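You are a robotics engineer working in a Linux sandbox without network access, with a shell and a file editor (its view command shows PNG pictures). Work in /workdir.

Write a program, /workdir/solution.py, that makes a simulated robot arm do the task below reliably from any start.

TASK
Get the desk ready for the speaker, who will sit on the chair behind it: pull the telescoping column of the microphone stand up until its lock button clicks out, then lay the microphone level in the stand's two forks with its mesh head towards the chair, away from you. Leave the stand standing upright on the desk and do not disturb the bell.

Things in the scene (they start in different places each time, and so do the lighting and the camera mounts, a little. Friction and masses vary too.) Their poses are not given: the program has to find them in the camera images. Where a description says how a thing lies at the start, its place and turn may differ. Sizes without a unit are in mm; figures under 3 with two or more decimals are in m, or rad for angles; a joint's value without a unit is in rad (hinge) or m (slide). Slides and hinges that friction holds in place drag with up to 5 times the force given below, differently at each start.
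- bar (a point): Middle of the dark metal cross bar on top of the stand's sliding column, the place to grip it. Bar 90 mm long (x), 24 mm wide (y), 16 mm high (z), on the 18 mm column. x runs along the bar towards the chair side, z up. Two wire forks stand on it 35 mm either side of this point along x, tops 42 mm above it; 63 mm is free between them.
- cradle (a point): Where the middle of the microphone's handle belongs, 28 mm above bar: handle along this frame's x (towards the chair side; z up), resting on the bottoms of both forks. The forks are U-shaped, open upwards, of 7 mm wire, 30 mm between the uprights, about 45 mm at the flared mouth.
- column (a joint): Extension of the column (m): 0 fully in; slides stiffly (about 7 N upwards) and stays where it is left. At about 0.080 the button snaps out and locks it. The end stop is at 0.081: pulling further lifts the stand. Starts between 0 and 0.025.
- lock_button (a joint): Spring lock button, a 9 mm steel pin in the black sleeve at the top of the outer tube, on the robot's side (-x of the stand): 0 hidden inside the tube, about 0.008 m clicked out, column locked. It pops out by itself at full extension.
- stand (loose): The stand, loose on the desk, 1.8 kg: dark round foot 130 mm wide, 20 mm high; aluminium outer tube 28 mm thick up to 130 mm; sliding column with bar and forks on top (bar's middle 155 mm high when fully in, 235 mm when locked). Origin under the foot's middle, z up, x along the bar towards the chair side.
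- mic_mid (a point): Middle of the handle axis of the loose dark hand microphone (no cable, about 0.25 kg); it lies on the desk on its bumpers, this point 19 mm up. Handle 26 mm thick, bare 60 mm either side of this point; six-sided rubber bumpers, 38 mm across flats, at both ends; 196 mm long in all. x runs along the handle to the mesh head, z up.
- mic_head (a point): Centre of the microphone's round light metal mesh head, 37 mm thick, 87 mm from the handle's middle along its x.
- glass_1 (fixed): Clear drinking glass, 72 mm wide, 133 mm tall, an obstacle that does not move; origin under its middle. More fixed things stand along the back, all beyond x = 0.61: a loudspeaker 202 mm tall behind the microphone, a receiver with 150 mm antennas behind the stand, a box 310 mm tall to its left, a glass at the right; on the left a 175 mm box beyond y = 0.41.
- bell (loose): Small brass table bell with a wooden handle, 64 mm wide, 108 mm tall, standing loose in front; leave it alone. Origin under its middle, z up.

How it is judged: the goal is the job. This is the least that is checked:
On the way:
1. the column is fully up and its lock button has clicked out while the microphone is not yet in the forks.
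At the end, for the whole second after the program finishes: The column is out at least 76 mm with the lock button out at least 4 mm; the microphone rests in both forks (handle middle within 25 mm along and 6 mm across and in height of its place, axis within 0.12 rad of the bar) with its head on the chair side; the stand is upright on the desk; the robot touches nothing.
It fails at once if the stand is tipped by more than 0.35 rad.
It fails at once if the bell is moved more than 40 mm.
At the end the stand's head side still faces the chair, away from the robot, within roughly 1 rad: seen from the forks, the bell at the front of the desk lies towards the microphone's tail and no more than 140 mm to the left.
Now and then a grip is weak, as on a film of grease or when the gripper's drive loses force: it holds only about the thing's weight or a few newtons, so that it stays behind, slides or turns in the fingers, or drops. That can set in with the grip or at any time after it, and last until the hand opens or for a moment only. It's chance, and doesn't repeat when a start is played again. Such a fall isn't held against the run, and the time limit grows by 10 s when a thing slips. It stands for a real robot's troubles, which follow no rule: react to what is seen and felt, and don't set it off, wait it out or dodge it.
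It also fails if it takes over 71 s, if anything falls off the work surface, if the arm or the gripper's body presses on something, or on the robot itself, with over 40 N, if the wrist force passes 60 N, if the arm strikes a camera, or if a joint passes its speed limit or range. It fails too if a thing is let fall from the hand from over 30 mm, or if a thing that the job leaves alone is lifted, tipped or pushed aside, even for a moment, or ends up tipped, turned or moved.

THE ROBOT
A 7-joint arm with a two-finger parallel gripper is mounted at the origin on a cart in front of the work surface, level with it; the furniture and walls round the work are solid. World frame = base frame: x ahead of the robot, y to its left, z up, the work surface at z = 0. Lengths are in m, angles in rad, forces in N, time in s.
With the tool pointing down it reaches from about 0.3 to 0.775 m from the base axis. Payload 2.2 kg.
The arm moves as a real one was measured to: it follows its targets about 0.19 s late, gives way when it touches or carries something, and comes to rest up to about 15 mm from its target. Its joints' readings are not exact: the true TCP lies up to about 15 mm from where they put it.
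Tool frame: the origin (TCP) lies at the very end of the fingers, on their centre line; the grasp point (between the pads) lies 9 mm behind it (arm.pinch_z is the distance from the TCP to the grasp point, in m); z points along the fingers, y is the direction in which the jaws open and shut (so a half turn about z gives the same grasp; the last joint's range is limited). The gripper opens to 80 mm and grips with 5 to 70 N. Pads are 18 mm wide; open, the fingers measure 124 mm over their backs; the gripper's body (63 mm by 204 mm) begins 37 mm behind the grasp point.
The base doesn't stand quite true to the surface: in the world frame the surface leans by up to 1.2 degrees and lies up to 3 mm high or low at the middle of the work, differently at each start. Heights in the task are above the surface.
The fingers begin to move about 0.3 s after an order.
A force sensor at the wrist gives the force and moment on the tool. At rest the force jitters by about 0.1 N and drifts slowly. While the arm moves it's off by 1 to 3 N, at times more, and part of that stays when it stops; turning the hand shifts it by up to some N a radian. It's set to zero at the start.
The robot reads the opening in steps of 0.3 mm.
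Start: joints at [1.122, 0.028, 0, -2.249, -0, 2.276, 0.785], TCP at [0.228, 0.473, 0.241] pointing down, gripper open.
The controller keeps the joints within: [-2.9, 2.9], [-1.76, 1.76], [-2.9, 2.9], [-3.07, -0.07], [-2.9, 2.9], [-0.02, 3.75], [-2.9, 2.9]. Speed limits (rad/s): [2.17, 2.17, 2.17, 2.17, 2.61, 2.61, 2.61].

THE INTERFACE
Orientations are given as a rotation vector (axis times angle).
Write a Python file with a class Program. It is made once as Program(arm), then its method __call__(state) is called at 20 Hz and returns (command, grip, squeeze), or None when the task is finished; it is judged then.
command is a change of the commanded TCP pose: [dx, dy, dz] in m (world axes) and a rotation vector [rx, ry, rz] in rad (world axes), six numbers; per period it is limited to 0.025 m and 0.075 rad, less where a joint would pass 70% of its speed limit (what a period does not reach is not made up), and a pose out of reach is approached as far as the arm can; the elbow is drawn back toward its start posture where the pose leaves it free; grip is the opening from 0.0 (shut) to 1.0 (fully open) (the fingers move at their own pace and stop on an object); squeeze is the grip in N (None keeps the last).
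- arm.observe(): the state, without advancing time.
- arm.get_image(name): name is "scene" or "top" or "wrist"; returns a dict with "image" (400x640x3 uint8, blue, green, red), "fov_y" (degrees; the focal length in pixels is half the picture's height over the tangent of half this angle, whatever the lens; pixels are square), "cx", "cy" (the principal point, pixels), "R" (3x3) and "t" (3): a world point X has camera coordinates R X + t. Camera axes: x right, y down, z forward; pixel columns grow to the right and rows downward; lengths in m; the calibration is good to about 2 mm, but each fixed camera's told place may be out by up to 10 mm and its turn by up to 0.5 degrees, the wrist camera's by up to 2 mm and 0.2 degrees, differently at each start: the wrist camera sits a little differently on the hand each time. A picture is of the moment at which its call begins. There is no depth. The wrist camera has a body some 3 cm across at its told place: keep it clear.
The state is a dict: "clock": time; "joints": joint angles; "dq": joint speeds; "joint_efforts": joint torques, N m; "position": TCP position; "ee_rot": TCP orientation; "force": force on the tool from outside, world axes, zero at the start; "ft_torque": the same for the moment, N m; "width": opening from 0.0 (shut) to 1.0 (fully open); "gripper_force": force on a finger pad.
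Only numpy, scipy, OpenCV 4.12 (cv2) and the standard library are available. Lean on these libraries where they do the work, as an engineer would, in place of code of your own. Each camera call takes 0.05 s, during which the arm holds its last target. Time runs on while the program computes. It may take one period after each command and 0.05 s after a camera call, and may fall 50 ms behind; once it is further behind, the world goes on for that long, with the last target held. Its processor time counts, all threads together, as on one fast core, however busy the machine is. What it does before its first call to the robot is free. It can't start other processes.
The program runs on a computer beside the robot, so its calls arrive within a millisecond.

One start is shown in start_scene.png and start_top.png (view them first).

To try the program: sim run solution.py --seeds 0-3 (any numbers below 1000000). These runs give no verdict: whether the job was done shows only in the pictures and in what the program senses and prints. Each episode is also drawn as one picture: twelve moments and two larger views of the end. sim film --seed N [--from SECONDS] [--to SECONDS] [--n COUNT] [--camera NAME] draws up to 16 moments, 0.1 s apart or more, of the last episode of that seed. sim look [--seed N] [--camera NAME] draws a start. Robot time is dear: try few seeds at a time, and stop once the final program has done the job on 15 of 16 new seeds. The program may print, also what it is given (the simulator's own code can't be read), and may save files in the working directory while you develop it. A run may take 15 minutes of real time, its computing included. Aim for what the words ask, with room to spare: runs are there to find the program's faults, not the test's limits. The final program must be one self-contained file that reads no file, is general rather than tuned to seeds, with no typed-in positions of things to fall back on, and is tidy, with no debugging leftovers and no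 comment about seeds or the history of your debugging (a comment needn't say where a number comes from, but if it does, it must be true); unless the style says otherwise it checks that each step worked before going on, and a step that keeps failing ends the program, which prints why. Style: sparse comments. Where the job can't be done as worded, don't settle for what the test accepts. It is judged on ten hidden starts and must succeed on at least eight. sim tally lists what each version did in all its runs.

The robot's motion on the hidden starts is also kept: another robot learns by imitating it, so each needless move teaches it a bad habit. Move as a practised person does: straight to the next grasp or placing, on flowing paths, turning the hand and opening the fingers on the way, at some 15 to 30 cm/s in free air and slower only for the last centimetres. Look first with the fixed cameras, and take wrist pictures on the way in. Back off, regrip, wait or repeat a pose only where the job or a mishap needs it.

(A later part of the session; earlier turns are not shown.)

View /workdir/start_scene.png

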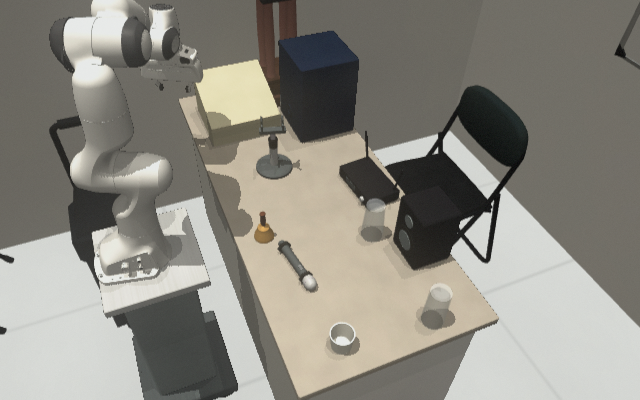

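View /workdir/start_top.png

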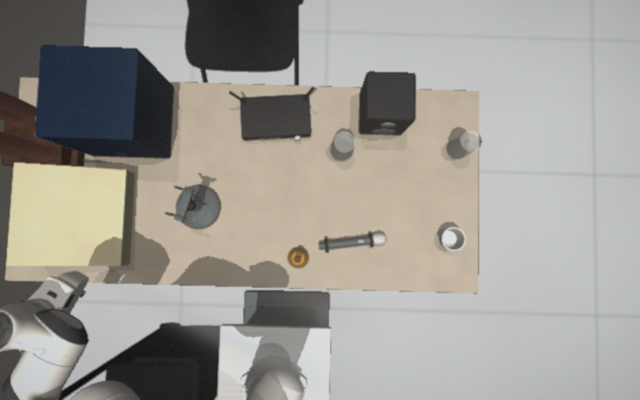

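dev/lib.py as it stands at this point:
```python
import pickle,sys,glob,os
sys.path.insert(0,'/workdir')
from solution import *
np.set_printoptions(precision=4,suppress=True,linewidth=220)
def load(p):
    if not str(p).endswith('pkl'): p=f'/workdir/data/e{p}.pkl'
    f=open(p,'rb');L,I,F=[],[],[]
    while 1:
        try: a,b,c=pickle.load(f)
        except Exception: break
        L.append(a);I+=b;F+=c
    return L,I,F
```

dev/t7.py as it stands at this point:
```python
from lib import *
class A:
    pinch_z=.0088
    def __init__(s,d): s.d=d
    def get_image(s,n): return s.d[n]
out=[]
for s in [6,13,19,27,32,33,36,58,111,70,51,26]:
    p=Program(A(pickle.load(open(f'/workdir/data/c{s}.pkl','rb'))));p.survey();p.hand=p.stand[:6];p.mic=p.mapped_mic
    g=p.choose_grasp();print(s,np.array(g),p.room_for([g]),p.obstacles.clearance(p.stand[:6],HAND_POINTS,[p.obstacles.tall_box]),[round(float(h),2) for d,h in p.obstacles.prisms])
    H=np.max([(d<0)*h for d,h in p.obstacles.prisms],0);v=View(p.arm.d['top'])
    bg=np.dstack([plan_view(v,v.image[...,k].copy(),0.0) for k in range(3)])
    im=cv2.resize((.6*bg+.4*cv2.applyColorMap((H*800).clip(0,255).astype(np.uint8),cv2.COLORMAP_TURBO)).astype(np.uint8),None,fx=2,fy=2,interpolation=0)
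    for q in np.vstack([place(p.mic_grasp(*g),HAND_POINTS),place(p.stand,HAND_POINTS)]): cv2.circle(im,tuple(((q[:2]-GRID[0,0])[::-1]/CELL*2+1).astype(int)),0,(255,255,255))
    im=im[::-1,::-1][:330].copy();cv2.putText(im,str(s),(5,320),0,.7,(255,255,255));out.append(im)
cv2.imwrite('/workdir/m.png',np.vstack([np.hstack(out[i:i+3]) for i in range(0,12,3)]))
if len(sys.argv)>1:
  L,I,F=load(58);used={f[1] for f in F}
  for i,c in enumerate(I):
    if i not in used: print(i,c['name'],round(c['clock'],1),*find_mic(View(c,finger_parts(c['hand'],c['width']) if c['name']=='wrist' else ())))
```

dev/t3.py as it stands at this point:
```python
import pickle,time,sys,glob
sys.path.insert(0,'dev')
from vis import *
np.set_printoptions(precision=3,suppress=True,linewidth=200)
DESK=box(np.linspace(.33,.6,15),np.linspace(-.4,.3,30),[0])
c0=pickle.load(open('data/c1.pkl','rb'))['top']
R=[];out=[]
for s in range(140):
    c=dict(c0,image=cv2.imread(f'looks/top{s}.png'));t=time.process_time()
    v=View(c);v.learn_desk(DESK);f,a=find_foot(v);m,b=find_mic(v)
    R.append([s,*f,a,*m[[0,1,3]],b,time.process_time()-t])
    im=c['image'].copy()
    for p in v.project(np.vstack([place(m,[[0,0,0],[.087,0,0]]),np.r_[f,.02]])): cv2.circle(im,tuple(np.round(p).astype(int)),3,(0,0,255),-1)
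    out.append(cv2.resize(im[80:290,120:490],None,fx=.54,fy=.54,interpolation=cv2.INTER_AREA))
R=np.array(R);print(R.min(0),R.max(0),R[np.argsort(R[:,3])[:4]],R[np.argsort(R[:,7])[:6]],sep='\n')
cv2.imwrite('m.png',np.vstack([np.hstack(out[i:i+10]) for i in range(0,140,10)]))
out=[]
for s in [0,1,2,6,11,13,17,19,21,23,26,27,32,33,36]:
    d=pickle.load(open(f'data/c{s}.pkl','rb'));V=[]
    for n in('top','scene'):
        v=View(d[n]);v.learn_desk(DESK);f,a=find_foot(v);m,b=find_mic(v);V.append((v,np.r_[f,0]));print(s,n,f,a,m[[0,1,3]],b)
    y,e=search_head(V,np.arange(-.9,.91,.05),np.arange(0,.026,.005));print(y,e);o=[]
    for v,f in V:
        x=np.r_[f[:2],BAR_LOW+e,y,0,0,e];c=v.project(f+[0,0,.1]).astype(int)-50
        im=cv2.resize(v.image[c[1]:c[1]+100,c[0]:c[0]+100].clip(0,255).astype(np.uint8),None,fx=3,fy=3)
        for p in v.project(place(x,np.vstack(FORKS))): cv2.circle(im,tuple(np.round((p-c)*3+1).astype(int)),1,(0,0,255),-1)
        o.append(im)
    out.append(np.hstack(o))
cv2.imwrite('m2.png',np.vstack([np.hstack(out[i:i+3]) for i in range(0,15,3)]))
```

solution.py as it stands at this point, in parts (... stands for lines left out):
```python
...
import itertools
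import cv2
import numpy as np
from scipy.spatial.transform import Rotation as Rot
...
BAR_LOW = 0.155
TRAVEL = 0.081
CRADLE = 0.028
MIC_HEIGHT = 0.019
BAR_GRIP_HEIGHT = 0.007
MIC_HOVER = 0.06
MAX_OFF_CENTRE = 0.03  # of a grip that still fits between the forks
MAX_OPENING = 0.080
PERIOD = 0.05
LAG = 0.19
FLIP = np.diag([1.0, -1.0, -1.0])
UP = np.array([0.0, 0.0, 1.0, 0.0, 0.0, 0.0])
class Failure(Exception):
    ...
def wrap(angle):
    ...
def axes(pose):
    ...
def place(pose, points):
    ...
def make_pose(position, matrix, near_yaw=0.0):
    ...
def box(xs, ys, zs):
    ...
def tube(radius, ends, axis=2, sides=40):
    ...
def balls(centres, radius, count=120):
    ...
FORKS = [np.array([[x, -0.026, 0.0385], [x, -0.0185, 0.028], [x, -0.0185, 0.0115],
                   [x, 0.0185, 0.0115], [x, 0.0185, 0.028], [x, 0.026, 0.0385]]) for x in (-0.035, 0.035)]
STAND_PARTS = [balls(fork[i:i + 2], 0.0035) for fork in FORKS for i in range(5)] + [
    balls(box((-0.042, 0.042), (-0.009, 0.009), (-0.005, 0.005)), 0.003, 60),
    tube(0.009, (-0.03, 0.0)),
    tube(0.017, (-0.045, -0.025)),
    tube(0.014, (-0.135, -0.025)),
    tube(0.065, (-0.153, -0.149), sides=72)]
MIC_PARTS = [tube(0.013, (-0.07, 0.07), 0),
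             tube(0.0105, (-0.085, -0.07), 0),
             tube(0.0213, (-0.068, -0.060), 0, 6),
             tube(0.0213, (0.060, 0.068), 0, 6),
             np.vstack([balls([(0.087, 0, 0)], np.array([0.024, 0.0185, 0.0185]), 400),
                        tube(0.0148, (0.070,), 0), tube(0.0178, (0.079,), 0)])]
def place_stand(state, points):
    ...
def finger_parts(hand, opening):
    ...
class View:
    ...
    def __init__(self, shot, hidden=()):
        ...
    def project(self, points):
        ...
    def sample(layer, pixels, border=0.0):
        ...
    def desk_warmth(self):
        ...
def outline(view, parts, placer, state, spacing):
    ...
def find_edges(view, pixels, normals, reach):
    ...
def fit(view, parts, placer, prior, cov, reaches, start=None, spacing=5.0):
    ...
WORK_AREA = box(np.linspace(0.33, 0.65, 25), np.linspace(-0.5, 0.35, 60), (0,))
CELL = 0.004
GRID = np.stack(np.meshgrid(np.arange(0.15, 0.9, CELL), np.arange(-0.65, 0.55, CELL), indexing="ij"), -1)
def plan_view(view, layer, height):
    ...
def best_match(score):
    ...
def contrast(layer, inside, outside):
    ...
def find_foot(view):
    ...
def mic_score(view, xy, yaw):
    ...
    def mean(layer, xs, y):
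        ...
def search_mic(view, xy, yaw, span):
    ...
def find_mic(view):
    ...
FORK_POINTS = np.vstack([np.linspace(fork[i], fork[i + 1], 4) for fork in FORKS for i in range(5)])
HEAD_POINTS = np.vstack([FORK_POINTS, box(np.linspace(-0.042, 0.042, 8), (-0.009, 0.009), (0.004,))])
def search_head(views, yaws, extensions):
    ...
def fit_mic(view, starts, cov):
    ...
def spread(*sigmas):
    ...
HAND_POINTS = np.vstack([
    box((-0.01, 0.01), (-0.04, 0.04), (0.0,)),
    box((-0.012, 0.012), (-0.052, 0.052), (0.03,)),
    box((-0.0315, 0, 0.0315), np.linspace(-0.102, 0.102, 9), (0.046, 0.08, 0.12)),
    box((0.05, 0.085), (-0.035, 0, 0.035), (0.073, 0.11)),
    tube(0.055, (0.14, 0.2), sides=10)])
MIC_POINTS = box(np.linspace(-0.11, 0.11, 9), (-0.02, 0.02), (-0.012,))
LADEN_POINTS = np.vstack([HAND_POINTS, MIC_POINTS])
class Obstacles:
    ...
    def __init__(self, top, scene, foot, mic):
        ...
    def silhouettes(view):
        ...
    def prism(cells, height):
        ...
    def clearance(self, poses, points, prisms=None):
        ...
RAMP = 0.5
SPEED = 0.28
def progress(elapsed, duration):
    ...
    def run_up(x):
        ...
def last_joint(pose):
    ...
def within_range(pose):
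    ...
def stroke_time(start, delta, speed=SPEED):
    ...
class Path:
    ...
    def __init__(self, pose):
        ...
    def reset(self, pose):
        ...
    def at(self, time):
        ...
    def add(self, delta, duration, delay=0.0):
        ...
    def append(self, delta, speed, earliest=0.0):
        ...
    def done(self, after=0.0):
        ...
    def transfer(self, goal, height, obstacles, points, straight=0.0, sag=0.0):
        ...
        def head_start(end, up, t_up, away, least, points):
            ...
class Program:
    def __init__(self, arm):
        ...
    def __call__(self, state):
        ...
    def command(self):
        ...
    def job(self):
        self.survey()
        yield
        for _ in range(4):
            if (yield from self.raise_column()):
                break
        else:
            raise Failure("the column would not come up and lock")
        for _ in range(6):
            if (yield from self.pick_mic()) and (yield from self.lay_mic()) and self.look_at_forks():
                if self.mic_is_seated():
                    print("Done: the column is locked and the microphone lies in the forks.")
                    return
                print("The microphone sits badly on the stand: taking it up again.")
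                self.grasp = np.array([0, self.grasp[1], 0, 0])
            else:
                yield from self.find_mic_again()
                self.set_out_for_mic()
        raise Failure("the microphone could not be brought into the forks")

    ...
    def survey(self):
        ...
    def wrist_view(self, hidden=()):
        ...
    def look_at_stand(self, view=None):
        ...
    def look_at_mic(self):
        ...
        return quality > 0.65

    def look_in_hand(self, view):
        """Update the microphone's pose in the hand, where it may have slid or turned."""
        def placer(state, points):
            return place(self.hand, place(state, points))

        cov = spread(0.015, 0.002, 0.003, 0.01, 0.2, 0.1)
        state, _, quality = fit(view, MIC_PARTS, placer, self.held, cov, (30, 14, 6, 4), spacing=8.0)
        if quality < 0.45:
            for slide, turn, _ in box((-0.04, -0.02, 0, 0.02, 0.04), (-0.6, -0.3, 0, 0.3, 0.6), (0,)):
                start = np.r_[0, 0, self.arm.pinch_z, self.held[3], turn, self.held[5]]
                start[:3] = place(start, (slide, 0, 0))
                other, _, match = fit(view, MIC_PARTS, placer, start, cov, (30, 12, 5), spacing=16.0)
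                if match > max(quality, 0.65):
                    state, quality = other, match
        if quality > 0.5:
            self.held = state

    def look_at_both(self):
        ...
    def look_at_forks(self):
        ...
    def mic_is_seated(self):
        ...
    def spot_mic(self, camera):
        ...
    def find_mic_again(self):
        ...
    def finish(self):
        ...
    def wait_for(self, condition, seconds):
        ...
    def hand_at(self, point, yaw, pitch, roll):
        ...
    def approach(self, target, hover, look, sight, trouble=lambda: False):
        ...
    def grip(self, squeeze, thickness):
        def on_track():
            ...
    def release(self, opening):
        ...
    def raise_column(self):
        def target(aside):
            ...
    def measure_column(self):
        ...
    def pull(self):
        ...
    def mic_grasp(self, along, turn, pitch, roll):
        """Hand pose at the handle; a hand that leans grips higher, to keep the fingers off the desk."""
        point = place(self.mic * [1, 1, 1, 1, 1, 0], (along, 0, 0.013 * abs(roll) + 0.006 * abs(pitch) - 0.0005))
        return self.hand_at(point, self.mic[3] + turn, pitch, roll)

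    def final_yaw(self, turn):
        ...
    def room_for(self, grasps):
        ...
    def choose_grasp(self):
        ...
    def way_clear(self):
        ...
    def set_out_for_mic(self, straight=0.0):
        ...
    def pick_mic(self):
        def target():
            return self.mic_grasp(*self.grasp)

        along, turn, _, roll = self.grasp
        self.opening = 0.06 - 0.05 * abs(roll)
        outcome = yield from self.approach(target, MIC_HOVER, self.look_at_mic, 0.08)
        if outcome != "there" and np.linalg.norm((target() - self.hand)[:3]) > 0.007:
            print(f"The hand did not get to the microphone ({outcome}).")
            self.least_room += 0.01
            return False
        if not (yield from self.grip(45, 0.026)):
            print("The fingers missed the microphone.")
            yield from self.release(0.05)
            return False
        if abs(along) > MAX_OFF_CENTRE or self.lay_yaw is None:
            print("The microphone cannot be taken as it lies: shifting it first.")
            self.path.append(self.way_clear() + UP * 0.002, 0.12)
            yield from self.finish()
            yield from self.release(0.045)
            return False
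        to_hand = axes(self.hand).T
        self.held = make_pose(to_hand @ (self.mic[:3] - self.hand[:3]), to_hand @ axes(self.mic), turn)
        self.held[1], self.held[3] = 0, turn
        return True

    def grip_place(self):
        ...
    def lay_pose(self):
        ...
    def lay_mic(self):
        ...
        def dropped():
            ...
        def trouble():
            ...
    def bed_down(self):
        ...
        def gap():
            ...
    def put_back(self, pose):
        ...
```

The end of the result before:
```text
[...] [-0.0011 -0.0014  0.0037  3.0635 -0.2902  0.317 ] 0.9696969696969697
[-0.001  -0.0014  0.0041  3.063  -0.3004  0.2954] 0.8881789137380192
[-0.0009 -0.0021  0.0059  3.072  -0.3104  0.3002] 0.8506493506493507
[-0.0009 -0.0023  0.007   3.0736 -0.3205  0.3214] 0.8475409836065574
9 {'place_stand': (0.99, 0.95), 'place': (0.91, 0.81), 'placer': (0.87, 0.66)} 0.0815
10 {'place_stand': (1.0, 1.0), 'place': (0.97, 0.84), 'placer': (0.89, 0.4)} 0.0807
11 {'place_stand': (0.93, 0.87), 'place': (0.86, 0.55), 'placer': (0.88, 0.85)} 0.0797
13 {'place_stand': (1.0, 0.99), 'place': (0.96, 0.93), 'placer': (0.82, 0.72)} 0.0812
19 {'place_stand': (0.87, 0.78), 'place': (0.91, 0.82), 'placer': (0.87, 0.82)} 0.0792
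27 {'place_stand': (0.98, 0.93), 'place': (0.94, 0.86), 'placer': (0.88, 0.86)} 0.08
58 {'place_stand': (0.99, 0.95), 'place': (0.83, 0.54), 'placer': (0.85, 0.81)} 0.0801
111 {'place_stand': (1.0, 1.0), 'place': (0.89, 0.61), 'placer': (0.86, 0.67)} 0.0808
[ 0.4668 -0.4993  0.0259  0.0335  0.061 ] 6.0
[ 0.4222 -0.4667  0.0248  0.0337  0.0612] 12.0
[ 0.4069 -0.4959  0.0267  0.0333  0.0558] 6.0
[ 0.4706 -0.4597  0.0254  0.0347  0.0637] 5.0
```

```bash
cd /workdir; python3 - <<'E'
import re
s=open('solution.py').read()
def rep(a,b):
    global s
    assert s.count(a)==1,(a,s.count(a)); s=s.replace(a,b)
rep("        return self.hand_at(point, self.mic[3] + turn, pitch, roll)","""        yaw = self.mic[3] + turn
        square_to_handle = Rot.from_euler("ZXY", (yaw, roll, pitch)).as_matrix()
        return self.hand_at(point, *make_pose(point, square_to_handle, yaw)[3:])""")
rep("spread(0.015, 0.002, 0.003, 0.01, 0.2, 0.1)","spread(0.015, 0.002, 0.003, 0.03, 0.2, 0.1)")
rep("        self.held[1], self.held[3] = 0, turn\n","        self.held[1] = 0\n")
rep("if quality < 0.45:","if quality < 0.55:");rep("        if quality > 0.5:\n            self.held","        if quality > 0.6:\n            self.held")
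s=re.sub(r"\n{4,}","\n\n\n",s)
open('solution.py','w').write(s)
E
cat > dev/t3.py <<'E'
from lib import *
import vis
c0=pickle.load(open('data/c0.pkl','rb'))['top'];R=[]
for s in range(140):
    c=dict(c0,image=cv2.imread(f'looks/top{s}.png'))
    v=View(c);f,a=find_foot(v);m,b=find_mic(v)
    w=vis.View(c);w.learn_desk(WORK_AREA);f2,_=vis.find_foot(w);m2,_=vis.find_mic(w)
    R.append([a,b,np.linalg.norm(f-f2),np.linalg.norm((m-m2)[:2]),abs(wrap(m[3]-m2[3]))])
print(np.min(R,0),np.max(R,0))
E
python3 dev/t3.py; python3 dev/t7.py | cut -c1-60; awk 'length>120' solution.py; sed -n '1,/^# -* the job/p' solution.py
```

```text
[0.72   0.8993 0.     0.     0.    ] [0.974  1.3308 0.0057 0.005  0.07  ]
6 [0.018 0.    0.3   0.3  ] [0.0094] [0.0502] [0.06, 0.12, 0
13 [0. 0. 0. 0.] [0.1096] [-0.0119] [0.06, 0.12, 0.07, 0.14,
19 [0.  0.  0.  0.3] [0.0213] [0.0875] [0.06, 0.12, 0.07, 0.
27 [-0.044  0.     0.    -0.3  ] [-0.0055] [0.2645] [0.06, 0
32 [0. 0. 0. 0.] [0.0399] [0.2253] [0.06, 0.12, 0.07, 0.14, 
33 [0. 0. 0. 0.] [0.0453] [0.0503] [0.06, 0.12, 0.07, 0.14, 
36 [ 0.     -3.1416  0.     -0.3   ] [0.0231] [0.1071] [0.06
58 [0.044 0.    0.3   0.   ] [0.0079] [0.1638] [0.06, 0.12, 
111 [ 0.018  0.     0.3   -0.3  ] [0.0132] [0.2107] [0.06, 0
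70 [-0.018  0.    -0.3   -0.3  ] [0.0124] [0.0984] [0.06, 0.
51 [0.     3.1416 0.     0.    ] [0.0334] [0.078] [0.06, 0.1
26 [0. 0. 0. 0.] [0.0235] [0.2456] [0.06, 0.12, 0.07, 0.14, 
"""Raise the microphone stand's column until it locks, then lay the microphone in its forks."""
import itertools

import cv2
import numpy as np
from scipy.spatial.transform import Rotation as Rot

cv2.setNumThreads(1)

BAR_LOW = 0.155
TRAVEL = 0.081
CRADLE = 0.028
MIC_HEIGHT = 0.019
BAR_GRIP_HEIGHT = 0.007
MIC_HOVER = 0.06
MAX_OFF_CENTRE = 0.03  # of a grip that still fits between the forks
MAX_OPENING = 0.080
PERIOD = 0.05
LAG = 0.19
FLIP = np.diag([1.0, -1.0, -1.0])
UP = np.array([0.0, 0.0, 1.0, 0.0, 0.0, 0.0])


class Failure(Exception):
    pass


# ---------------------------------------------------------------- geometry
# A pose is [x, y, z, yaw, pitch, roll]. With zero angles the hand points down.

def wrap(angle):
    return (angle + np.pi) % (2 * np.pi) - np.pi


def axes(pose):
    return Rot.from_euler("ZYX", pose[3:6]).as_matrix()


def place(pose, points):
    return np.asarray(points) @ axes(pose).T + pose[:3]


def make_pose(position, matrix, near_yaw=0.0):
    yaw, pitch, roll = Rot.from_matrix(matrix).as_euler("ZYX")
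    return np.r_[position, near_yaw + wrap(yaw - near_yaw), pitch, roll]


def box(xs, ys, zs):
    return np.array(list(itertools.product(xs, ys, zs)), float)


def tube(radius, ends, axis=2, sides=40):
    a = np.arange(sides) * 2 * np.pi / sides
    rims = np.vstack([np.c_[radius * np.cos(a), radius * np.sin(a), np.full(sides, e)] for e in ends])
    return rims if axis == 2 else rims[:, [2, 0, 1]]


def balls(centres, radius, count=120):
    i = np.arange(count)
    z = 1 - (2 * i + 1) / count
    a = i * np.pi * (3 - np.sqrt(5))
    unit = np.c_[np.sqrt(1 - z * z) * np.cos(a), np.sqrt(1 - z * z) * np.sin(a), z]
    return np.vstack([unit * radius + c for c in centres])


# Things are unions of convex parts, each given by points on its surface.
FORKS = [np.array([[x, -0.026, 0.0385], [x, -0.0185, 0.028], [x, -0.0185, 0.0115],
                   [x, 0.0185, 0.0115], [x, 0.0185, 0.028], [x, 0.026, 0.0385]]) for x in (-0.035, 0.035)]
STAND_PARTS = [balls(fork[i:i + 2], 0.0035) for fork in FORKS for i in range(5)] + [
    balls(box((-0.042, 0.042), (-0.009, 0.009), (-0.005, 0.005)), 0.003, 60),
    tube(0.009, (-0.03, 0.0)),
    tube(0.017, (-0.045, -0.025)),
    tube(0.014, (-0.135, -0.025)),
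    tube(0.065, (-0.153, -0.149), sides=72)]
MIC_PARTS = [tube(0.013, (-0.07, 0.07), 0),
             tube(0.0105, (-0.085, -0.07), 0),
             tube(0.0213, (-0.068, -0.060), 0, 6),
             tube(0.0213, (0.060, 0.068), 0, 6),
             np.vstack([balls([(0.087, 0, 0)], np.array([0.024, 0.0185, 0.0185]), 400),
                        tube(0.0148, (0.070,), 0), tube(0.0178, (0.079,), 0)])]


def place_stand(state, points):
    """The stand's state is the pose of its bar followed by the column's extension."""
    points = np.array(points, float)
    points[points[:, 2] < -0.02, 2] -= state[6]
    return place(state, points)


def finger_parts(hand, opening):
    half = opening / 2
    return [place(hand, np.vstack([box((-0.011, 0.011), (s * (half - 0.004), s * (half + 0.022)), (-0.001,)),
                                   box((-0.016, 0.016), (s * (half - 0.005), s * (half + 0.038)), (0.045,))]))
            for s in (-1, 1)]


# ---------------------------------------------------------------- vision

class View:
    """A calibrated picture. Things are told from the desk by their red/blue ratio, which shadows keep."""

    def __init__(self, shot, hidden=()):
        self.image = cv2.GaussianBlur(shot["image"].astype(np.float32), (0, 0), 0.7) + 4
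        self.R, self.t = np.asarray(shot["R"]), np.asarray(shot["t"])
        self.focal = self.image.shape[0] / 2 / np.tan(np.radians(shot["fov_y"]) / 2)
        self.centre = np.array([shot["cx"], shot["cy"]])
        self.warmth = np.log(self.image[..., 2] / self.image[..., 0])
        self.light = np.log(self.image[..., 1])
        self.clear = np.ones(self.warmth.shape, np.uint8)
        for part in hidden:
            cv2.fillConvexPoly(self.clear, cv2.convexHull(self.project(part).astype(np.int32)), 0)
        desk = self.desk_warmth()
        self.coolness = desk - self.warmth
        desk_light = float(np.median(self.light[::4, ::4]))
        black = np.clip((desk_light - self.light - 0.85) / 0.3, 0, 1)
        odd = self.coolness + 0.045 * black
        self.solid = np.clip(np.minimum((odd - 0.015) * 13, 0.4 + odd * 3), 0, 1)
        self.excess_blue = self.image[..., 0] * float(np.exp(desk)) - self.image[..., 2] + 3 * black

    def project(self, points):
        c = points @ self.R.T + self.t
        return np.clip(self.centre + self.focal * c[..., :2] / np.maximum(c[..., 2:], 0.01), -4000, 4000)

    @staticmethod
    def sample(layer, pixels, border=0.0):
        grid = pixels.astype(np.float32).reshape(-1, pixels.shape[-2], 2)
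        return cv2.remap(layer, grid, None, cv2.INTER_LINEAR, borderValue=border).reshape(pixels.shape[:-1])

    def desk_warmth(self):
        pixels = self.project(WORK_AREA)
        values = self.sample(self.warmth, pixels)[self.sample(self.clear, pixels) > 0]
        if len(values) < 30:
            values = self.warmth[::8, ::8].ravel()
        counts, bins = np.histogram(values, 80, (0.0, 0.8))
        mode = bins[np.argmax(np.convolve(counts, np.ones(5), "same"))]
        return float(np.median(np.r_[values[abs(values - mode) < 0.04], mode]))


def outline(view, parts, placer, state, spacing):
    """Model points on the thing's silhouette, with their pixels and outward normals."""
    mask = np.zeros(view.warmth.shape, np.uint8)
    splits = np.cumsum([len(part) for part in parts])[:-1]
    projected = np.split(view.project(placer(state, np.vstack(parts))), splits)
    points, normals = [], []
    for part, pixels in zip(parts, projected):
        hull = cv2.convexHull(pixels.astype(np.float32), returnPoints=False).ravel()
        cv2.fillConvexPoly(mask, np.round(pixels[hull] * 16).astype(np.int32), 1, shift=4)
        after = np.roll(hull, -1)
        sides = pixels[after] - pixels[hull]
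        lengths = np.hypot(*sides.T) + 1e-9
        ends = np.cumsum(lengths)
        along = np.arange(0, ends[-1], max(spacing, ends[-1] / 300))
        k = np.searchsorted(ends, along)
        back = ((ends[k] - along) / lengths[k])[:, None]
        points.append(part[hull[k]] * back + part[after[k]] * (1 - back))
        normals.append(np.c_[sides[k, 1], -sides[k, 0]] / lengths[k, None])
    points, normals = np.vstack(points), np.vstack(normals)
    pixels = view.project(placer(state, points))
    outside = pixels + 3 * normals
    keep = ((view.sample(mask, outside) == 0) & (view.sample(mask, pixels + 1.5 * normals) == 0)
            & (view.sample(view.clear, outside) > 0) & (view.sample(view.clear, pixels - 3 * normals) > 0))
    return points[keep], pixels[keep], normals[keep]


def find_edges(view, pixels, normals, reach):
    """Distance along each normal to a step from thing to desk, and whether there is one."""
    steps = np.arange(-reach - 4, reach + 5)
    rays = pixels[:, None] + normals[:, None] * steps[:, None]
    solid = np.where(view.sample(view.clear, rays) > 0, view.sample(view.solid, rays), np.nan)
    mid = np.arange(4, len(steps) - 4)
    drop = np.nan_to_num(sum(solid[:, mid - k] - solid[:, mid + k] for k in (1, 2, 3)) / 3)
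    best = np.argmax(drop - 0.25 * abs(steps[mid]) / reach, axis=1)
    rows = np.arange(len(pixels))
    near = mid[best][:, None] + np.arange(-3, 4)
    slope = -np.gradient(view.sample(view.excess_blue, rays), axis=1)[rows[:, None], near]
    weight = np.maximum(slope, 1e-3) ** 2
    return (steps[near] * weight).sum(1) / weight.sum(1), drop[rows, best] > 0.33


def fit(view, parts, placer, prior, cov, reaches, start=None, spacing=5.0):
    """Kalman update on silhouette edges: state, covariance and the share of the outline that matches."""
    state = np.array(prior if start is None else start, float)
    info = np.linalg.inv(cov)
    for reach in reaches:
        points, pixels, normals = outline(view, parts, placer, state, spacing)
        if len(points) < 25:
            return prior, cov, 0.0
        offset, found = find_edges(view, pixels, normals, reach)
        jac = np.stack([((view.project(placer(state + d, points)) - pixels) * normals).sum(1) / 1e-5
                        for d in 1e-5 * np.eye(len(state))], axis=1)
        step = np.zeros(len(state))
        for scale in reach * np.array([1.0, 0.5, 0.3, 0.2]):
            weight = found / (1 + ((offset - jac @ step) / scale) ** 2) ** 2 / 2.0 ** 2
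            hessian = info + (jac.T * weight) @ jac
            step = np.linalg.solve(hessian, jac.T @ (weight * offset) + info @ (prior - state))
        state += step
    tolerance = 1.2 + 0.0005 * view.focal / (placer(state, points) @ view.R[2] + view.t[2])
    # Against anything but the desk only a step in brightness can show an edge, and its absence says little.
    cluttered = view.sample(view.solid, pixels + 5 * normals) > 0.5
    inner, outer = (view.sample(view.light, pixels + side * normals) for side in (-2, 2))
    matched = np.where(cluttered, abs(inner - outer) > 0.15, found & (abs(offset - jac @ step) < tolerance))
    return state, np.linalg.inv(hessian), np.average(matched, weights=np.where(cluttered, 0.6, 1.0))


WORK_AREA = box(np.linspace(0.33, 0.65, 25), np.linspace(-0.5, 0.35, 60), (0,))
CELL = 0.004
GRID = np.stack(np.meshgrid(np.arange(0.15, 0.9, CELL), np.arange(-0.65, 0.55, CELL), indexing="ij"), -1)


def plan_view(view, layer, height):
    """The layer as seen from straight above, on a level plane."""
    return view.sample(layer, view.project(np.dstack([GRID, np.full(GRID.shape[:2], height)])))


def best_match(score):
    """Place and value of the highest score within the arm's reach."""
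    score = np.where((np.linalg.norm(GRID, axis=2) < 0.78) & (GRID[..., 0] > 0.25), score, -np.inf)
    index = np.unravel_index(np.argmax(score), score.shape)
    return GRID[index], score[index]


def contrast(layer, inside, outside):
    return cv2.filter2D(layer, -1, (inside / inside.sum() - outside / outside.sum()).astype(np.float32))


def find_foot(view):
    r = np.hypot(*np.mgrid[-21:22, -21:22]) * CELL
    plan = plan_view(view, view.solid, 0.006)
    return best_match(contrast(plan, (r > 0.04) & (r < 0.063), (r > 0.069) & (r < 0.082)))


def mic_score(view, xy, yaw):
    """How well a dark handle with desk on both sides and a light head fits each given place and heading."""
    def mean(layer, xs, y):
        c, s = np.cos(yaw)[:, None], np.sin(yaw)[:, None]
        points = np.dstack([xy[:, :1] + c * xs - s * y, xy[:, 1:] + s * xs + c * y, 0 * c * xs + MIC_HEIGHT])
        return view.sample(layer, view.project(points)).mean(1)

    body, handle = np.linspace(-0.078, 0.104, 10), np.linspace(-0.05, 0.05, 4)
    beside = np.maximum(mean(view.solid, body, 0.03), mean(view.solid, body, -0.03))
    close = mean(view.solid, handle, 0.019) + mean(view.solid, handle, -0.019)
    beyond = mean(view.solid, np.array([-0.1, -0.092, 0.118, 0.126]), 0)
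    head = mean(view.light, np.array([0.08, 0.088, 0.096]), 0) - mean(view.light, np.array([-0.075, -0.062, 0.06]), 0)
    return mean(view.solid, body, 0) - beside - 0.15 * close - 0.3 * beyond + 0.4 * np.tanh(head)


def search_mic(view, xy, yaw, span):
    """Best place and heading among the given ones, refined within span of it."""
    for reach, turn in ((span, 0.1), (span / 3, 0.04), (0, 0)):
        score = mic_score(view, xy, yaw)
        k = np.argmax(score)
        steps = box(np.linspace(-reach, reach, 7), np.linspace(-reach, reach, 7), np.linspace(-turn, turn, 5))
        xy, yaw = xy[k] + steps[:, :2], yaw[k] + steps[:, 2]
    return np.r_[xy[0], MIC_HEIGHT, wrap(yaw[0]), 0, 0], score[k]


def find_mic(view):
    r = np.hypot(*np.mgrid[-10:11, -10:11]) * CELL
    ridge = contrast(plan_view(view, view.solid, MIC_HEIGHT), r < 0.012, (r > 0.022) & (r < 0.04))[::2, ::2]
    cells = GRID[::2, ::2].reshape(-1, 2)[np.argsort(-ridge.ravel())[:160]]
    yaws = np.arange(36) * np.pi / 18
    return search_mic(view, np.repeat(cells, len(yaws), 0), np.tile(yaws, len(cells)), 0.009)


FORK_POINTS = np.vstack([np.linspace(fork[i], fork[i + 1], 4) for fork in FORKS for i in range(5)])
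HEAD_POINTS = np.vstack([FORK_POINTS, box(np.linspace(-0.042, 0.042, 8), (-0.009, 0.009), (0.004,))])


def search_head(views, yaws, extensions):
    """Heading and extension that put bar and forks on the silhouettes; views pairs each with its foot."""
    tried = box(yaws, extensions, (0,))
    turned = np.einsum("nij,pj->npi", Rot.from_euler("z", tried[:, :1]).as_matrix(), HEAD_POINTS)
    turned[..., 2] += BAR_LOW + tried[:, 1:2]
    score = sum(view.sample(view.solid * (view.coolness < 0.55), view.project(turned + foot), 0.5).mean(1)
                for view, foot in views)
    return tried[np.argmax(score), :2]


def fit_mic(view, starts, cov):
    return max((fit(view, MIC_PARTS, place, start, cov, (24, 12, 6, 4)) for start in starts), key=lambda r: r[2])


def spread(*sigmas):
    return np.diag(np.square(sigmas))


# ---------------------------------------------------------------- obstacles

HAND_POINTS = np.vstack([
    box((-0.01, 0.01), (-0.04, 0.04), (0.0,)),
    box((-0.012, 0.012), (-0.052, 0.052), (0.03,)),
    box((-0.0315, 0, 0.0315), np.linspace(-0.102, 0.102, 9), (0.046, 0.08, 0.12)),
    box((0.05, 0.085), (-0.035, 0, 0.035), (0.073, 0.11)),
    tube(0.055, (0.14, 0.2), sides=10)])
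MIC_POINTS = box(np.linspace(-0.11, 0.11, 9), (-0.02, 0.02), (-0.012,))
LADEN_POINTS = np.vstack([HAND_POINTS, MIC_POINTS])


class Obstacles:
    """What stands on the desk as upright prisms, carved from both fixed cameras' silhouettes."""

    def __init__(self, top, scene, foot, mic):
        self.shift = np.zeros(2)  # from the top camera's idea of a place to the arm's
        masks = [self.silhouettes(view) for view in (top, scene)]
        cover = place(mic, box((-0.092, 0.118), (-0.026, 0.026), (0,)))
        cv2.fillConvexPoly(masks[0], cv2.convexHull(np.round(top.project(cover)).astype(np.int32)), 0)
        from_stand = np.linalg.norm(GRID - foot, axis=2)
        alive = np.flatnonzero((plan_view(top, masks[0], 0.01) > 0) & (GRID[..., 0] > 0.29) & (from_stand > 0.075))
        hull = np.zeros(GRID.shape[:2])
        for z in np.arange(0.01, 0.2, 0.01):
            for view, mask in zip((top, scene), masks):
                points = np.c_[GRID.reshape(-1, 2)[alive], np.full(len(alive), z)]
                u, v = np.round(view.project(points)).astype(int).T
                alive = alive[mask[v.clip(0, mask.shape[0] - 1), u.clip(0, mask.shape[1] - 1)] > 0]
            hull.flat[alive] = z

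        self.prisms = []
        brass = plan_view(top, top.coolness, 0.02) < -0.15
        large = np.zeros(hull.shape, bool)
        count, labels = cv2.connectedComponents((hull > 0.025).astype(np.uint8))
        for label in range(1, count):
            cells = labels == label
            area = cells.sum() * CELL ** 2
            if area > 0.008:
                large |= cells
            elif area > 0.001 and brass[cells].mean() > 0.5:
                handle = np.linalg.norm(GRID - GRID[cells].mean(0), axis=2) < 0.018
                self.prisms += [self.prism(cells, 0.06), self.prism(handle, 0.115)]
            elif area > 0.001:
                # A glass or a low cup; seen at a slant, the hull of either comes out too high.
                self.prisms.append(self.prism(cells, 0.14 if np.median(hull[cells]) > 0.115 else 0.065))
        blue = plan_view(top, cv2.medianBlur(top.coolness, 5), 0.31) > 0.2
        _, labels = cv2.connectedComponents((large & blue).astype(np.uint8))
        self.tall_box = self.prism(labels == 1 + np.argmax(np.bincount(labels.ravel(), minlength=2)[1:]), 0.315)
        large = cv2.morphologyEx(large.astype(np.uint8), cv2.MORPH_CLOSE, np.ones((7, 7), np.uint8)) > 0
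        self.prisms += [self.prism(large, 0.21), self.tall_box, self.prism(from_stand < 0.055, 0.28)]

    @staticmethod
    def silhouettes(view):
        dark = view.image[..., 1] < 0.25 * np.median(view.image[::4, ::4, 1])
        mask = ((view.coolness > 0.022) | (view.coolness < -0.15) | dark).astype(np.uint8)
        return cv2.medianBlur(mask, 5)

    @staticmethod
    def prism(cells, height):
        out, within = (cv2.distanceTransform(m.astype(np.uint8), cv2.DIST_L2, 5).clip(0, 100) for m in (~cells, cells))
        return (out - within) * CELL, height

    def clearance(self, poses, points, prisms=None):
        """For each pose, the least distance from the carried points to any prism."""
        poses = np.atleast_2d(poses)
        world = points @ Rot.from_euler("ZYX", poses[:, 3:]).as_matrix().transpose(0, 2, 1) + poses[:, None, :3]
        cells = ((world[..., :2] - self.shift - GRID[0, 0]) / CELL)[..., ::-1]
        return np.min([np.maximum(View.sample(distance, cells, 1.0), world[..., 2] - height).min(1)
                       for distance, height in prisms or self.prisms], axis=0)


# ---------------------------------------------------------------- motion

RAMP = 0.5
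SPEED = 0.28


def progress(elapsed, duration):
    """Share of a stroke done: steady speed between two cosine ramps."""
    ramp = min(RAMP, duration / 2)
    t = np.clip(elapsed, 0, duration)

    def run_up(x):
        c = np.clip(x, 0, ramp)
        return (c - ramp / np.pi * np.sin(np.pi * c / ramp)) / 2 + np.maximum(x - ramp, 0)

    return (run_up(t) - run_up(t - duration + ramp)) / (duration - ramp)


def last_joint(pose):
    """Roughly the angle of the arm's last joint at this hand pose."""
    heading = pose[3] - np.arctan2(pose[1], pose[0])
    sideways_lean = pose[4] * np.sin(heading) - pose[5] * np.cos(heading)
    return np.pi / 4 - heading + 0.4 * sideways_lean / (pose[:3] @ pose[:3])


def within_range(pose):
    return abs(last_joint(pose)) < 2.76


def stroke_time(start, delta, speed=SPEED):
    cruise = max(np.linalg.norm(delta[:3]) / speed, np.linalg.norm(delta[3:]) / 1.3,
                 abs(last_joint(start + delta) - last_joint(start)) / 1.5, 0.005)
    return cruise + RAMP if cruise > RAMP else 2 * np.sqrt(cruise * RAMP)


class Path:
    """The hand's wanted pose over time, as a sum of overlapping strokes."""

    def __init__(self, pose):
        self.now = 0.0
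        self.reset(pose)

    def reset(self, pose):
        self.origin, self.goal, self.strokes = pose.copy(), pose.copy(), []
        self.begin = self.end = self.now

    def at(self, time):
        return self.origin + sum(delta * progress(time - begin, duration) for begin, duration, delta in self.strokes)

    def add(self, delta, duration, delay=0.0):
        self.strokes.append((self.now + delay, duration, delta))
        self.goal = self.goal + delta
        self.end = max(self.end, self.now + delay + duration)

    def append(self, delta, speed, earliest=0.0):
        """A stroke that takes over as the planned ones fade."""
        self.add(delta, stroke_time(self.goal, delta, speed), max(earliest, self.end - self.now - 0.8 * RAMP))

    def done(self, after=0.0):
        return self.now >= self.end + after

    def transfer(self, goal, height, obstacles, points, straight=0.0, sag=0.0):
        """Rise to height, cross and come down, overlapping the three as far as the obstacles allow.

        The first `straight` of the rise is vertical, and the rise allows for a load that hangs lower by sag."""
        start, height = self.goal, max(height, self.goal[2], goal[2])
        rise, cross, fall = UP * (height - start[2]), (goal - start) * (1 - UP), UP * (goal[2] - height)
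        t_rise, t_cross, t_fall = (stroke_time(start, delta, 0.9 * SPEED) for delta in (rise, cross, fall))

        def head_start(end, up, t_up, away, least, points):
            t = np.linspace(0, t_up, 16)[:, None]
            vertical = end + up * progress(t, t_up)
            needed = np.minimum(obstacles.clearance(vertical, points) - 0.002, 0.03)
            for delay in np.arange(0, t_up, 0.15):
                if up[2] * progress(delay + 0.1, t_up) >= least and np.all(
                        obstacles.clearance(vertical + away * progress(t - delay, t_cross), points) >= needed):
                    return delay
            return max(t_up - 0.1, 0.0)

        hanging = points[points[:, 2] < 0] - UP[:3] * sag
        cross_at = head_start(start, rise, t_rise, cross, straight, np.vstack([points, hanging]))
        fall_at = cross_at + t_cross + head_start(goal, -fall, t_fall, -cross, -0.3 * fall[2], points) - t_fall
        self.add(rise, t_rise)
        self.add(cross, t_cross, cross_at)
        self.add(fall, t_fall, max(fall_at, 0.5 * t_rise))


# ---------------------------------------------------------------- the job
```

```bash
cd /workdir; python3 - <<'E'
s=open('solution.py').read()
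def rep(a,b):
    global s
    assert s.count(a)==1,(a,s.count(a)); s=s.replace(a,b)
rep("""        rise, cross, fall = UP * (height - start[2]), (goal - start) * (1 - UP), UP * (goal[2] - height)
""","""        line = np.linspace(start, goal, 20) * (1 - UP)
        while height < 0.34:
            room = obstacles.clearance(line + UP * height, points)
            if room.min() > min(room[0], room[-1], 0.025) - 0.008:
                break
            height += 0.03
        rise, cross, fall = UP * (height - start[2]), line[-1] - line[0], UP * (goal[2] - height)
""")
rep('''print("Done: the column is locked and the microphone lies in the forks.")''','''print(f"Done: the column is out {1000 * self.stand[6]:.0f} mm, the microphone lies in the forks.")''')
open('solution.py','w').write(s)
E
awk 'length>120' solution.py; sim run solution.py --seeds 1000-1007 | tee f1.txt
cat > dev/ends.py <<'E'
import sys,re,cv2,numpy as np
o=[]
for p in re.findall(r'picture: (\S+)',open(sys.argv[1]).read()):
    im=cv2.resize(cv2.imread(p)[675:],(960,360),interpolation=cv2.INTER_AREA);cv2.putText(im,p[-8:-4],(5,350),0,.8,(0,0,255),2);o.append(im)
o+=[o[0]*0]*(len(o)%2)
cv2.imwrite('m.png',np.vstack([np.hstack(o[i:i+2]) for i in range(0,len(o),2)]))
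E
python3 dev/ends.py f1.txt
```

View /workdir/m.png

```text
seed 1000: ran (18.86 s, 0.11 s of it while the program computed)
  peaks (forces smoothed over 0.04 s; joint_speed as a share of its limit): {'wrist_N': 17.86, 'joint_speed': 0.62}
  printed:
    Done: the column is out 82 mm, the microphone lies in the forks.
seed 1001: ran (18.05 s)
  peaks (forces smoothed over 0.04 s; joint_speed as a share of its limit): {'wrist_N': 17.71, 'joint_speed': 0.31}
  printed:
    Done: the column is out 81 mm, the microphone lies in the forks.
seed 1002: ran (18.22 s, 0.07 s of it while the program computed)
  peaks (forces smoothed over 0.04 s; joint_speed as a share of its limit): {'wrist_N': 17.56, 'joint_speed': 0.57}
  printed:
    Done: the column is out 79 mm, the microphone lies in the forks.
seed 1003: ran (23.31 s, 0.06 s of it while the program computed)
  peaks (forces smoothed over 0.04 s; joint_speed as a share of its limit): {'wrist_N': 12.76, 'joint_speed': 0.49}
  printed:
    The microphone slipped out of the fingers.
    Done: the column is out 82 mm, the microphone lies in the forks.
seed 1004: ran (24.95 s, 0.05 s of it while the program computed)
  peaks (forces smoothed over 0.04 s; joint_speed as a share of its limit): {'wrist_N': 17.84, 'joint_speed': 0.42}
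  printed:
    The microphone cannot be taken as it lies: shifting it first.
    Done: the column is out 81 mm, the microphone lies in the forks.
seed 1005: ran (17.7 s)
  peaks (forces smoothed over 0.04 s; joint_speed as a share of its limit): {'wrist_N': 17.52, 'joint_speed': 0.46}
  printed:
    Done: the column is out 82 mm, the microphone lies in the forks.
seed 1006: ran (18.71 s, 0.06 s of it while the program computed)
  peaks (forces smoothed over 0.04 s; joint_speed as a share of its limit): {'wrist_N': 17.64, 'joint_speed': 0.34}
  printed:
    Done: the column is out 82 mm, the microphone lies in the forks.
seed 1007: ran (18.0 s)
  peaks (forces smoothed over 0.04 s; joint_speed as a share of its limit): {'wrist_N': 13.84, 'joint_speed': 0.34}
  printed:
    Done: the column is out 80 mm, the microphone lies in the forks.
seed 1000 drawn, picture: /workdir/pics/film_49_1000.png
seed 1001 drawn, picture: /workdir/pics/film_49_1001.png
seed 1002 drawn, picture: /workdir/pics/film_49_1002.png
seed 1003 drawn, picture: /workdir/pics/film_49_1003.png
seed 1004 drawn, picture: /workdir/pics/film_49_1004.png
seed 1005 drawn, picture: /workdir/pics/film_49_1005.png
seed 1006 drawn, picture: /workdir/pics/film_49_1006.png
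seed 1007 drawn, picture: /workdir/pics/film_49_1007.png
8 run
```

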